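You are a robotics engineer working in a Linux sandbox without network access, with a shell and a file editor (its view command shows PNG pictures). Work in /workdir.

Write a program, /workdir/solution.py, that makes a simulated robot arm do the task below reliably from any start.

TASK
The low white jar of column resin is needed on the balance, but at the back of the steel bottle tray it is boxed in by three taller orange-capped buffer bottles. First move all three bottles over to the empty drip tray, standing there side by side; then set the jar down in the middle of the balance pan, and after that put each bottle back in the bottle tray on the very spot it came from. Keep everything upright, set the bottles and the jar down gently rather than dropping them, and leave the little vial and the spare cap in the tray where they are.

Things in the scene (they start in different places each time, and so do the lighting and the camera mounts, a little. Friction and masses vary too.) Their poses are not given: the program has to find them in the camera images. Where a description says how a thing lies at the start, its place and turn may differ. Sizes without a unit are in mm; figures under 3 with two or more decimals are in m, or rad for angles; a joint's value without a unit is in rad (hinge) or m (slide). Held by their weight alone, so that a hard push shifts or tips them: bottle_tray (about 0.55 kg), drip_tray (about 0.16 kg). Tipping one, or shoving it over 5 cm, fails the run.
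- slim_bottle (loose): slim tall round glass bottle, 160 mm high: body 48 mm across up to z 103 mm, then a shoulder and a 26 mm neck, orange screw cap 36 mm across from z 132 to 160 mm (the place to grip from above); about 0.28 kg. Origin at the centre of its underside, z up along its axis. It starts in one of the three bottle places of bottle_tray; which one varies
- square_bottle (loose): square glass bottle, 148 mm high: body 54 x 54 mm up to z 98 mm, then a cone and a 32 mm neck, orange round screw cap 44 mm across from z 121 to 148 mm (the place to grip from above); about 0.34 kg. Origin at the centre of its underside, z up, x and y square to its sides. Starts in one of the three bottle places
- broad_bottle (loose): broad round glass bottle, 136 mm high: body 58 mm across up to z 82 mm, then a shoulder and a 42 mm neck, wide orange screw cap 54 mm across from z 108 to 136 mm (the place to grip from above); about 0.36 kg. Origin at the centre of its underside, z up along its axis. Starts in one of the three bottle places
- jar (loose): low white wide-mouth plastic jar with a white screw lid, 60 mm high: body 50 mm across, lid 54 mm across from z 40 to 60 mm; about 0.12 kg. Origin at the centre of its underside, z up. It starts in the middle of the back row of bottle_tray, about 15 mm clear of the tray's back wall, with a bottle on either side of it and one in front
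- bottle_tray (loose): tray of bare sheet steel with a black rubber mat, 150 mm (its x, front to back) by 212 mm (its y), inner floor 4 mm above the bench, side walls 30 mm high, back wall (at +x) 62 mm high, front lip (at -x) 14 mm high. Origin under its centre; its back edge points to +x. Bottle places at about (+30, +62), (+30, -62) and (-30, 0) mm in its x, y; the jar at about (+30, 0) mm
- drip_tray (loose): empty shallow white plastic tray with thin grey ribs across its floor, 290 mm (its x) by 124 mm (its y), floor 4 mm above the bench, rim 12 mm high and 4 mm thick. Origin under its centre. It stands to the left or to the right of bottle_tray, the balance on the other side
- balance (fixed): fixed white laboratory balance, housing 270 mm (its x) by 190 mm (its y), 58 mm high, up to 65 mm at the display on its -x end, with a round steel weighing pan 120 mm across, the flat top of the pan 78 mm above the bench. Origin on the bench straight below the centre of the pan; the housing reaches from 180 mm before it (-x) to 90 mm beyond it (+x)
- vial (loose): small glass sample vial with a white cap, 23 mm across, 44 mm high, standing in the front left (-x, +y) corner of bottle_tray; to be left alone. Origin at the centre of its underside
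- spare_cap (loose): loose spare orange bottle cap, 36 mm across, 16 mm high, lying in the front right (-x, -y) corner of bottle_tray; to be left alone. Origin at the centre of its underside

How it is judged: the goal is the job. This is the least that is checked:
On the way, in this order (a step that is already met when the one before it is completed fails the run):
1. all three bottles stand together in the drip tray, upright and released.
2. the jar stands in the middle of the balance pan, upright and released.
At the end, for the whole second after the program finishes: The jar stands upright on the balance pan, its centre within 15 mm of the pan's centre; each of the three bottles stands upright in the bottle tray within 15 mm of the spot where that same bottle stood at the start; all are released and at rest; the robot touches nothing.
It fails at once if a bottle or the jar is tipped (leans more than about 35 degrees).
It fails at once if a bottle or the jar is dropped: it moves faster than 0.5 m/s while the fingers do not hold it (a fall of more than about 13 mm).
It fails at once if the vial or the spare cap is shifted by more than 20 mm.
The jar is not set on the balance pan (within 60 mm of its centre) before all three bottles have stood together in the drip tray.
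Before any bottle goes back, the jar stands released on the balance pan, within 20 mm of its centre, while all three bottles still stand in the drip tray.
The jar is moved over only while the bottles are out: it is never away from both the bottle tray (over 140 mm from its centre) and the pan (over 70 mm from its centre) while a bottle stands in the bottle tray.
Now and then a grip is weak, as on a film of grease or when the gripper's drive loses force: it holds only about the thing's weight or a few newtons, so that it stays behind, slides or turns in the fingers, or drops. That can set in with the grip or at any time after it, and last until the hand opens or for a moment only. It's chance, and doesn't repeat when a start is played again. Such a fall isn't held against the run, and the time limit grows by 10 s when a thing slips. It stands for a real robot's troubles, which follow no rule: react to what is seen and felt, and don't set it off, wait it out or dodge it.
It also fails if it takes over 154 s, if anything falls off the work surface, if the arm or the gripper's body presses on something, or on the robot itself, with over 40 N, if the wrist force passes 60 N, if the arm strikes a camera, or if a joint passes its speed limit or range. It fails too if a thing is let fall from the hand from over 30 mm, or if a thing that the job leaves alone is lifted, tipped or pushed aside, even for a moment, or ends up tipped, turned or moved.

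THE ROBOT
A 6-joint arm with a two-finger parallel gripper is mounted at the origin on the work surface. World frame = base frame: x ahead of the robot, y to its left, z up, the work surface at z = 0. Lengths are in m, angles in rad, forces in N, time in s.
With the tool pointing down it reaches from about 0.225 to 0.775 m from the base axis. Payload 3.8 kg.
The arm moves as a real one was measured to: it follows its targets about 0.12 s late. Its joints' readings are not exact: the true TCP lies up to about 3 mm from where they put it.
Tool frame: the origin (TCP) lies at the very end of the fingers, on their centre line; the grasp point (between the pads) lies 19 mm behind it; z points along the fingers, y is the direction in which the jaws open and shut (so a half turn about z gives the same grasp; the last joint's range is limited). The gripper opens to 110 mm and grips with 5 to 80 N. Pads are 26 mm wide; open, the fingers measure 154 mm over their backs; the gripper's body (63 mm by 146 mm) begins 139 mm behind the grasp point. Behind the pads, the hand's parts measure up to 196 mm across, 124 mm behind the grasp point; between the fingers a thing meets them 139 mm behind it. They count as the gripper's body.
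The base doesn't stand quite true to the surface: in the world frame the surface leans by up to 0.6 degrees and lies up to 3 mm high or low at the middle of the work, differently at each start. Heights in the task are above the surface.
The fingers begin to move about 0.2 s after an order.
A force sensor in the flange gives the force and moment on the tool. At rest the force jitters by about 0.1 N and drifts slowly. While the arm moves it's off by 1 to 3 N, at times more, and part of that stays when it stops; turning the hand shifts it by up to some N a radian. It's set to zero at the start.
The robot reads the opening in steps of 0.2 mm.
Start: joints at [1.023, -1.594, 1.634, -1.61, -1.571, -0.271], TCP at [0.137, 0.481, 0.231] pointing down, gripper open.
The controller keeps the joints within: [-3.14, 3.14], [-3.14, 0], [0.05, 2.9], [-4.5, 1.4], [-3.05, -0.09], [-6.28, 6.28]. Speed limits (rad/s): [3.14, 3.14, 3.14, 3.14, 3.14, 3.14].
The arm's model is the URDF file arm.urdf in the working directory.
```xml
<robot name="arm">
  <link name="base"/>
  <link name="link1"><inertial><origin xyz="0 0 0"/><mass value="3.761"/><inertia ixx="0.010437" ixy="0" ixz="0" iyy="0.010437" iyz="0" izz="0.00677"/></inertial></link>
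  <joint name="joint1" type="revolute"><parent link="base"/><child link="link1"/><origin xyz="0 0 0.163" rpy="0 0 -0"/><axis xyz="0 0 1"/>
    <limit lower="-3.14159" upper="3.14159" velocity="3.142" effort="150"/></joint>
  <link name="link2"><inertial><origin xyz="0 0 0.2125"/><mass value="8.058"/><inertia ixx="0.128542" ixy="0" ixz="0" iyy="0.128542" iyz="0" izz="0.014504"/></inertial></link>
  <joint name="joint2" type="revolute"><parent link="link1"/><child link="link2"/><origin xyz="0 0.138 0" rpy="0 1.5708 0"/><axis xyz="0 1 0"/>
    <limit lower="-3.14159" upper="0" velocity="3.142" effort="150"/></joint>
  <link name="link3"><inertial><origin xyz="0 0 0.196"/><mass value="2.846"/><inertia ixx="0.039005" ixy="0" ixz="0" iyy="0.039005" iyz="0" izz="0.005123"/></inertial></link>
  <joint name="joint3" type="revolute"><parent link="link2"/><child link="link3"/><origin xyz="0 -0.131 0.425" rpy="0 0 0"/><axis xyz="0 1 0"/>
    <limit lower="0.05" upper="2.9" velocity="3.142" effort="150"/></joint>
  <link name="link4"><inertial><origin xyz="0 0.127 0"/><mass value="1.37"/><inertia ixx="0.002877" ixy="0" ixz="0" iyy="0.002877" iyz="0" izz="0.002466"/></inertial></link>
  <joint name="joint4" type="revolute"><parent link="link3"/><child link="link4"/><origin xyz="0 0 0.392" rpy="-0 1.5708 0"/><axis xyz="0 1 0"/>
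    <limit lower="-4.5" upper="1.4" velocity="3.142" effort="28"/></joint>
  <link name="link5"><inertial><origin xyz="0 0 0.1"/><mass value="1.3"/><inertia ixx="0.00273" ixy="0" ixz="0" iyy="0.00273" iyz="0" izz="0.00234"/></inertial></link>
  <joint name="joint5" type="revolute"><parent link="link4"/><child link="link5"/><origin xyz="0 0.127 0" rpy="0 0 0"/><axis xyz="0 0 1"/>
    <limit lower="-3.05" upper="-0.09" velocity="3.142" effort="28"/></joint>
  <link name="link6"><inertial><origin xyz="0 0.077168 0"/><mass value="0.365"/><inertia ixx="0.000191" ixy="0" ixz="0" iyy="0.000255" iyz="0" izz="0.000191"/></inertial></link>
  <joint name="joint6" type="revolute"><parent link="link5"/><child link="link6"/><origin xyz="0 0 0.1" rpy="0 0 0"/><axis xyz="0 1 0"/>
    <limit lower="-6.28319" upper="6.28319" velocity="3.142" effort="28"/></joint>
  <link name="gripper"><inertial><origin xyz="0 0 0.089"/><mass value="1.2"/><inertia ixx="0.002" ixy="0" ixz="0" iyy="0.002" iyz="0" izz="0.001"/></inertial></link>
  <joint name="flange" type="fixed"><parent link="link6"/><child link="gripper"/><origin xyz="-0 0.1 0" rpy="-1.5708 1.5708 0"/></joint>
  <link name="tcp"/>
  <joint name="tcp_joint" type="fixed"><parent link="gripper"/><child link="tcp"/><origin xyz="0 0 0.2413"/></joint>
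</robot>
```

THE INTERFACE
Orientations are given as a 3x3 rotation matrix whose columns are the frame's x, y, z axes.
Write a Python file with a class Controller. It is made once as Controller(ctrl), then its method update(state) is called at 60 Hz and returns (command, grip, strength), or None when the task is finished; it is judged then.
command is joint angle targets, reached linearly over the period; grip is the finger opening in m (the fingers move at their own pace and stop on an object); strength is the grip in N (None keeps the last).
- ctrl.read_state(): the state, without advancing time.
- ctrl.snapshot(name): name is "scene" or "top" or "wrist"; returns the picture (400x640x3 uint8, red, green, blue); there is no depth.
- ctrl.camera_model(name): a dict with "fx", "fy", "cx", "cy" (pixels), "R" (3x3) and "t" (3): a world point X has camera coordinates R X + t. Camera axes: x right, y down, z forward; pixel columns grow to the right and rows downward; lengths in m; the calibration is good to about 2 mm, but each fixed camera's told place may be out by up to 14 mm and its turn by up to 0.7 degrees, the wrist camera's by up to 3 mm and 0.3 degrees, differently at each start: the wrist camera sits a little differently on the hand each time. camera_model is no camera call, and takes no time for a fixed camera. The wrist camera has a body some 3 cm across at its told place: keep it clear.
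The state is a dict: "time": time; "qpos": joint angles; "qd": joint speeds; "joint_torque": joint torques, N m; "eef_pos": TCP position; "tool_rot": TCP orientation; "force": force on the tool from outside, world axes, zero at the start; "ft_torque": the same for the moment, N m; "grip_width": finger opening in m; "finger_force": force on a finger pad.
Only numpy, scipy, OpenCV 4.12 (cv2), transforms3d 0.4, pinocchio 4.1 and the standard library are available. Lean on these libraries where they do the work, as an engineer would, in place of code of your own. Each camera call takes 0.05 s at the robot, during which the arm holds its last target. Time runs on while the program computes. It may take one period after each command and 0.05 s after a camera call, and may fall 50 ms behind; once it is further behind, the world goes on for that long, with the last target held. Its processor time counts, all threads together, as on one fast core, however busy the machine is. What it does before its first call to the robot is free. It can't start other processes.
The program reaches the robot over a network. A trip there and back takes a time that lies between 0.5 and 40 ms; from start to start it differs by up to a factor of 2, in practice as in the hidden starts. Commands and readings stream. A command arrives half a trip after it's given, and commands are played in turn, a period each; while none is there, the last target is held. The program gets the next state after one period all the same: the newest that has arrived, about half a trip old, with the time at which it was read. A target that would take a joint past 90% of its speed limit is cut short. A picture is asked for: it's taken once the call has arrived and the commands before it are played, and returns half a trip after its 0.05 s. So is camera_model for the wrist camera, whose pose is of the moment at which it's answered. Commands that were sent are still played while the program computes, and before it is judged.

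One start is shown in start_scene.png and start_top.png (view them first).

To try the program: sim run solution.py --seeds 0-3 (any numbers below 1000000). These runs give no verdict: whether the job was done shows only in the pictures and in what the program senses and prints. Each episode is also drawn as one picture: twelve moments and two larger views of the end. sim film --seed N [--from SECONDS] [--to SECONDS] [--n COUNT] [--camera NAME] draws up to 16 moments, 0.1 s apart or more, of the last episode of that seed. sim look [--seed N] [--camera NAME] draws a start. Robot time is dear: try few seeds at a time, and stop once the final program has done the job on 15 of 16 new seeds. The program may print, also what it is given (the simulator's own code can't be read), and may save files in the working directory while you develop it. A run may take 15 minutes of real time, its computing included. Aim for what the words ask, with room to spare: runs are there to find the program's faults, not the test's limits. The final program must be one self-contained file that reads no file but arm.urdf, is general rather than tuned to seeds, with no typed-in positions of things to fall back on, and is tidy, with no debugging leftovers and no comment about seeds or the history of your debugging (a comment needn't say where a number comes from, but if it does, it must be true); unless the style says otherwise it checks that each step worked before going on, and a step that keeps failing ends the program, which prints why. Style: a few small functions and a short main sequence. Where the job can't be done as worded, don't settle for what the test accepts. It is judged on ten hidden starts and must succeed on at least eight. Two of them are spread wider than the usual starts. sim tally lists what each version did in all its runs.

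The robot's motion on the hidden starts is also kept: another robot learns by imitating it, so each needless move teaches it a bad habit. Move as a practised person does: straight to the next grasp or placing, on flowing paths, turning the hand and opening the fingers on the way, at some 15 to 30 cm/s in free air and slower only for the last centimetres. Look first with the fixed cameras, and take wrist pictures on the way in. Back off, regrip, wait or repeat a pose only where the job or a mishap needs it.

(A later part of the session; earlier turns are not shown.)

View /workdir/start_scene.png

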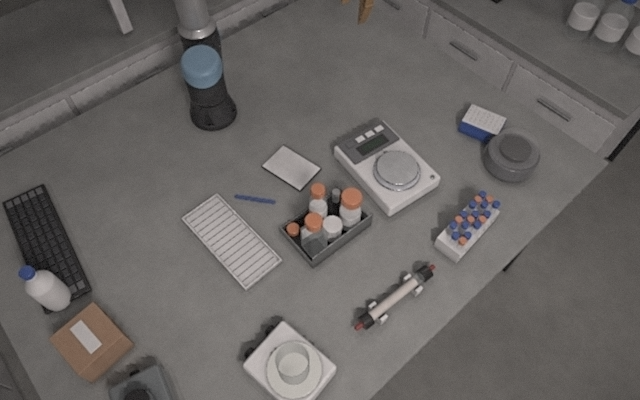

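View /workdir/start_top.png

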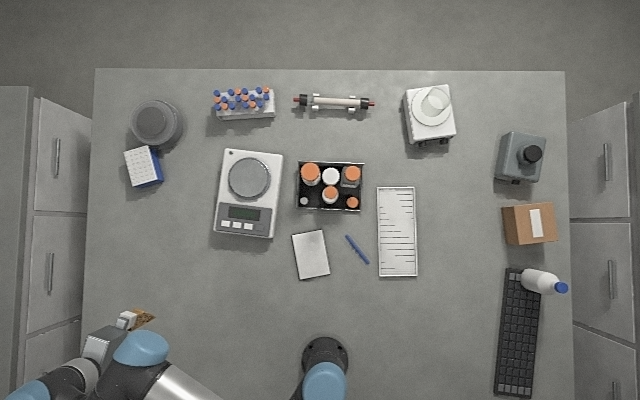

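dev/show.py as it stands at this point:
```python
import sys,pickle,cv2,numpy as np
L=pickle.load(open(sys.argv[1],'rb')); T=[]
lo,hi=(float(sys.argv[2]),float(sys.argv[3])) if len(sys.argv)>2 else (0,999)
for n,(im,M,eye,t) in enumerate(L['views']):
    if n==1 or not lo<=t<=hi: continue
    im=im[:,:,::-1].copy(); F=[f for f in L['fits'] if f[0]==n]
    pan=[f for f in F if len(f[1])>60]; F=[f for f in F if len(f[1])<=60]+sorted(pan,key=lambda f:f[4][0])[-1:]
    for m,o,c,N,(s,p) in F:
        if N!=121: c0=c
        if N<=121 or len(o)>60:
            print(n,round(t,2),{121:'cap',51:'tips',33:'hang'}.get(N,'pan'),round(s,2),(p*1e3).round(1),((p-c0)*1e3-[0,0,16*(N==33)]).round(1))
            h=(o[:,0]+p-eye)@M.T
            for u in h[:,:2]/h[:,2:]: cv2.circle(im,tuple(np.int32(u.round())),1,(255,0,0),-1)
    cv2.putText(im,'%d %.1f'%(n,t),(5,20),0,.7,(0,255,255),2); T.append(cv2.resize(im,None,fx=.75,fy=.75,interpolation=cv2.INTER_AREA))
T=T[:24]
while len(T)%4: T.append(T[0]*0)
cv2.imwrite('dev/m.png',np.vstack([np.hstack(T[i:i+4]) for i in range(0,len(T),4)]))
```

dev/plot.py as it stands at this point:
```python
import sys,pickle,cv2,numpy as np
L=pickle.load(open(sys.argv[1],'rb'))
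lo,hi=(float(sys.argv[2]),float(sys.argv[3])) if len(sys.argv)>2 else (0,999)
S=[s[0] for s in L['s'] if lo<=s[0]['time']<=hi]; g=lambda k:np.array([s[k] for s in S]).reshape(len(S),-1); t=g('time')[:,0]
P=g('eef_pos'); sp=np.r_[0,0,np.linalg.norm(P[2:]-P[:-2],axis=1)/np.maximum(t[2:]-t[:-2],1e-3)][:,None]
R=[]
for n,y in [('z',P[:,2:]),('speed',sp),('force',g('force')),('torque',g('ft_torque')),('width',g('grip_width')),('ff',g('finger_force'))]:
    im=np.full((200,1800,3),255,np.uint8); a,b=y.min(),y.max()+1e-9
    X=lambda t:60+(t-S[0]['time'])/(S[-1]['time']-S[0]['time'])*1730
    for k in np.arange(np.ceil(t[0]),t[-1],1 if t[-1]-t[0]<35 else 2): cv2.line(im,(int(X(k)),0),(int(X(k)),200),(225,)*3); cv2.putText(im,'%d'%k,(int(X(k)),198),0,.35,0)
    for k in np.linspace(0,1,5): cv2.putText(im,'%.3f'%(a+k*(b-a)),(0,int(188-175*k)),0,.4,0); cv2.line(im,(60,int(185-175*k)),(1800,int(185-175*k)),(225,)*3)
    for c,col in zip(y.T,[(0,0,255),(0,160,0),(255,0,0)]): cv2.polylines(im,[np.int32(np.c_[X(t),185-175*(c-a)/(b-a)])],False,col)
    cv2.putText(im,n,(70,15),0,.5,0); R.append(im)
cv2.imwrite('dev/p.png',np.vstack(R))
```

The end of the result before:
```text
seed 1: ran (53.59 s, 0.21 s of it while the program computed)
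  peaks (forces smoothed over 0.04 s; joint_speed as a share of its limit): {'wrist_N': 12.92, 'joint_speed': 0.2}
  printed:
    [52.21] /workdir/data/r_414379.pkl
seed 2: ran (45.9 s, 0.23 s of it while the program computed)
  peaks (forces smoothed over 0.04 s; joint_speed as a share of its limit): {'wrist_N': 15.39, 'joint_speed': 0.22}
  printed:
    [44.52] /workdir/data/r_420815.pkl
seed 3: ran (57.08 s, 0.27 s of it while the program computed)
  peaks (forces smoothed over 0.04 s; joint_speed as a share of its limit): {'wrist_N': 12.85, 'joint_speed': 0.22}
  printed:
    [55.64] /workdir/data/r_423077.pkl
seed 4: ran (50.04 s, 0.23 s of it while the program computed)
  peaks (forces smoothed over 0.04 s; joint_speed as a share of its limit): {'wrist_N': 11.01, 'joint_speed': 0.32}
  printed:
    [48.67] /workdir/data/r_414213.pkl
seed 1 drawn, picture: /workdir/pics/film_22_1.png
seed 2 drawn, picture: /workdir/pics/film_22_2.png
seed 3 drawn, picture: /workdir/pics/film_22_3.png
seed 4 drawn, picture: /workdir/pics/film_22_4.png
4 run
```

```bash
cd /workdir; for f in 414379 420815 423077 414213; do echo $f; python3 dev/show.py data/r_$f.pkl; done; python3 dev/plot.py data/r_414213.pkl 0 30
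```

View /workdir/dev/m.png

View /workdir/dev/p.png

```text
414379
0 0 tips 0.58 [134.1 481.7 231.1] [-2.5  0.7  0. ]
2 2.89 cap 0.56 [632.9  52.1   4. ] [  9.8 -14.6   0. ]
2 2.89 cap 0.63 [623.8 176.6   4. ] [  8.6 -13.8   0. ]
2 2.89 cap 0.62 [567.4 109.    4. ] [ 10. -17.   0.]
3 3.37 cap 0.52 [633.1  51.3   4. ] [ 0.4 -0.6 -0. ]
4 6.43 hang 0.49 [ 526.3 -260.9   84.1] [-0.  0. -4.]
5 7.97 cap 0.65 [ 520.4 -281.9    4. ] [1.6 0.2 0. ]
6 10.08 cap 0.61 [568.4 110.2   4. ] [ 1.4 -1.  -0. ]
7 13.48 hang 0.55 [ 360.1 -259.5   86. ] [ 0.  0. -2.]
8 14.88 cap 0.64 [ 348.8 -279.1    4. ] [ 0. -0.  0.]
9 17.43 cap 0.62 [625.6 176.2   4. ] [ 0.8  0.6 -0. ]
10 21.02 hang 0.4 [ 439.3 -258.7   86.1] [ 0.  0. -2.]
11 22.44 cap 0.66 [ 435.2 -280.4    4. ] [1.4 0.2 0. ]
12 24.82 cap 0.77 [629.4 113.7   4. ] [ 1.2 -0.4 -0. ]
13 27.79 hang 0.35 [577.7 364.7 115.2] [-0. -0. -2.]
13 27.79 pan 0.26 [572.  385.6   0. ] [-1. -1.  0.]
14 28.99 cap 0.26 [564.6 399.4  78. ] [-7.2 14.  -0. ]
15 32.16 cap 0.67 [ 435.2 -280.     4. ] [1.4 0.6 0. ]
16 35.77 hang 0.5 [616.6 155.7  88.1] [0. 0. 0.]
17 37.27 cap 0.65 [625.8 175.2   4. ] [ 0.4 -0.8 -0. ]
18 39.82 cap 0.64 [ 349.2 -278.9    4. ] [0.4 0.2 0. ]
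19 43.22 hang 0.5 [557.5  90.6  88. ] [ 0. -0.  0.]
20 44.73 cap 0.63 [568.4 109.6   4. ] [ 0.2 -0.4 -0. ]
21 46.8 cap 0.65 [ 520.2 -282.1    4. ] [1.4 0.  0. ]
22 49.88 hang 0.44 [626.1  30.2  88.1] [-0. -0. -0.]
23 51.34 cap 0.64 [631.9  51.1   4. ] [-1.  0. -0.]
420815
0 0 tips 0.66 [136.8 480.9 231.1] [ 0.2 -0.1  0. ]
2 3.2 cap 0.69 [598.6 -48.9   4. ] [-11.2   0.4   0. ]
2 3.2 cap 0.65 [671.9  -6.9   4. ] [-13.4   0.6   0. ]
2 3.2 cap 0.63 [ 642.4 -128.6    4. ] [-9.  -1.2  0. ]
3 3.65 cap 0.69 [598.2 -48.7   4. ] [-0.2  0.4 -0. ]
4 6.4 hang 0.48 [ 447.4 -242.6   86. ] [ 0.  0. -2.]
5 8.0 cap 0.63 [ 434.4 -259.6    4. ] [1.  0.6 0. ]
6 9.51 cap 0.57 [ 640.2 -127.4    4. ] [ 0.2 -0.2 -0. ]
7 11.84 hang 0.57 [ 607.6 -259.6   84.8] [ 0. -0. -3.]
8 13.44 cap 0.58 [ 603.8 -280.6    4. ] [1.6 0.4 0. ]
9 15.06 cap 0.66 [672.1  -6.7   4. ] [-1.8  0.6 -0. ]
10 17.97 hang 0.52 [ 525.3 -249.6   84.1] [ 0. -0. -4.]
11 19.67 cap 0.63 [ 520.  -270.2    4. ] [2.2 0.4 0. ]
12 21.38 cap 0.74 [656.6 -66.4   4. ] [ 0.   0.4 -0. ]
13 24.77 hang 0.15 [453.7 241.4 113.1] [ 0.  0. -4.]
13 24.77 pan 0.27 [440.  257.6   0. ] [-2. -1.  0.]
14 25.84 cap 0.19 [441.6 258.8  78. ] [ 1.8  1.4 -0. ]
15 28.46 cap 0.66 [ 520.  -270.4    4. ] [2.2 0.2 0. ]
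16 31.36 hang 0.5 [659.8 -25.2  87. ] [-0. -0. -1.]
17 32.69 cap 0.69 [670.7  -7.1   4. ] [-1.2 -0.2 -0. ]
18 34.3 cap 0.63 [ 603.8 -280.8    4. ] [1.6 0.2 0. ]
19 36.63 hang 0.53 [ 635.2 -148.5   86.9] [-0.  0. -1.]
20 38.02 cap 0.65 [ 638.8 -127.     4. ] [-1.2  0.6 -0. ]
21 39.5 cap 0.65 [ 434.  -259.2    4. ] [0.6 1.  0. ]
22 42.26 hang 0.43 [584.6 -66.3  86. ] [ 0. -0. -2.]
23 43.66 cap 0.69 [597.2 -49.3   4. ] [-0.8 -0.4 -0. ]
423077
0 0 tips 0.65 [136.4 481.  231.1] [-0.2  0.1  0. ]
2 2.83 cap 0.67 [526.9  20.2   4. ] [-3.2 11.2  0. ]
2 2.83 cap 0.7 [608.6  -5.7   4. ] [-1.  12.8  0. ]
2 2.83 cap 0.65 [550.2 104.2   4. ] [-3.2  7.8  0. ]
3 3.27 cap 0.71 [527.7  19.8   4. ] [ 1.  -0.2 -0. ]
4 6.74 hang 0.51 [ 431.  -411.7   85.8] [ 0. -0. -2.]
5 8.37 cap 0.65 [ 427.9 -431.8    4. ] [1.8 0.6 0. ]
6 10.65 cap 0.58 [607.6  -7.3   4. ] [ 1.4  0.2 -0. ]
7 14.03 hang 0.65 [ 596.4 -426.2   83.8] [ 0.  0. -4.]
8 15.68 cap 0.67 [ 597.7 -447.4    4. ] [ 2.2 -0.2  0. ]
9 18.31 cap 0.65 [552.8 103.8   4. ] [ 2.8 -3.6 -0. ]
10 22.11 hang 0.6 [ 512.8 -417.3   83.9] [ 0.  0. -4.]
11 23.77 cap 0.62 [ 513.2 -439.4    4. ] [2.4 0.4 0. ]
12 26.4 cap 0.73 [580.6  49.3   4. ] [ 1.8  0.2 -0. ]
13 29.92 hang 0.38 [397.4 406.7 114.3] [ 0.  0. -3.]
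13 29.92 pan 0.22 [391.  425.4   0. ] [ 4. -1.  0.]
14 31.23 cap 0.49 [393.  427.2  78. ] [ 2.2  2.  -0. ]
15 35.21 cap 0.66 [ 513.  -439.2    4. ] [2.2 0.6 0. ]
16 38.96 hang 0.59 [551.2  81.4  87. ] [ 0. -0. -1.]
17 40.31 cap 0.69 [551.6 103.    4. ] [-1.  -0.6 -0. ]
18 42.91 cap 0.69 [ 597.7 -446.8    4. ] [2.2 0.4 0. ]
19 46.3 hang 0.59 [607.2 -29.5  87. ] [-0. -0. -1.]
20 47.7 cap 0.71 [606.6  -7.5   4. ] [-0.8 -0.  -0. ]
21 49.97 cap 0.68 [ 427.5 -432.6    4. ] [ 1.4 -0.2  0. ]
22 53.44 hang 0.49 [523.   -2.1  87. ] [-0. -0. -1.]
23 54.79 cap 0.71 [526.7  19.8   4. ] [-0.8  0.2 -0. ]
414213
0 0 tips 0.61 [135.8 481.2 231.1] [-0.8  0.2  0. ]
2 3.37 cap 0.7 [652.  -38.6   4. ] [11.4  0.   0. ]
2 3.37 cap 0.46 [567.5 -58.    4. ] [11.6 -2.8  0. ]
2 3.37 cap 0.64 [ 581.9 -145.7    4. ] [11.8 -2.2  0. ]
3 3.96 cap 0.57 [ 582.1 -146.9    4. ] [ 0.6 -1.  -0. ]
4 6.61 hang 0.39 [ 500.9 -353.5   85.9] [-0.  0. -2.]
5 8.06 cap 0.6 [ 493.8 -374.8    4. ] [ 1.2 -0.6  0. ]
6 9.91 cap 0.68 [567.7 -59.2   4. ] [ 0.4 -1.6 -0. ]
7 12.96 hang 0.4 [ 416.1 -345.9   88.1] [-0.  0.  0.]
8 14.29 cap 0.65 [ 407.3 -367.2    4. ] [-0.6 -0.4  0. ]
9 16.37 cap 0.65 [652.4 -40.8   4. ] [ 0.4  0.2 -0. ]
10 19.42 hang 0.19 [ 582.3 -359.7   87.9] [ 0. -0.  0.]
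11 20.77 cap 0.62 [ 577.7 -381.8    4. ] [ 0.4 -0.2  0. ]
12 22.58 cap 0.75 [617.2 -92.2   4. ] [ 0.4  0.6 -0. ]
13 26.17 hang 0.33 [506.9 314.5 115.3] [-0. -0. -2.]
13 26.17 pan 0.23 [493.8 340.    0. ] [-7.  4.  0.]
14 27.42 cap 0.22 [492. 339.  78.] [-1.6 -0.8 -0. ]
15 30.68 cap 0.62 [ 577.7 -381.     4. ] [0.4 0.6 0. ]
16 33.73 hang 0.36 [647.7 -62.5  88.1] [-0. -0.  0.]
17 35.19 cap 0.65 [652.  -41.6   4. ] [-0.2 -0.6 -0. ]
18 37.27 cap 0.65 [ 407.5 -367.     4. ] [-0.4 -0.2  0. ]
19 40.33 hang 0.43 [556.1 -78.3  87.1] [ 0. -0. -1.]
20 41.86 cap 0.7 [568.1 -60.2   4. ] [ 0.6 -0.8 -0. ]
21 43.68 cap 0.62 [ 494.2 -374.6    4. ] [ 1.6 -0.4  0. ]
22 46.33 hang 0.41 [ 574.2 -167.4   87.9] [0. 0. 0.]
23 47.8 cap 0.65 [ 581.3 -146.9    4. ] [-0.6  0.2 -0. ]
```

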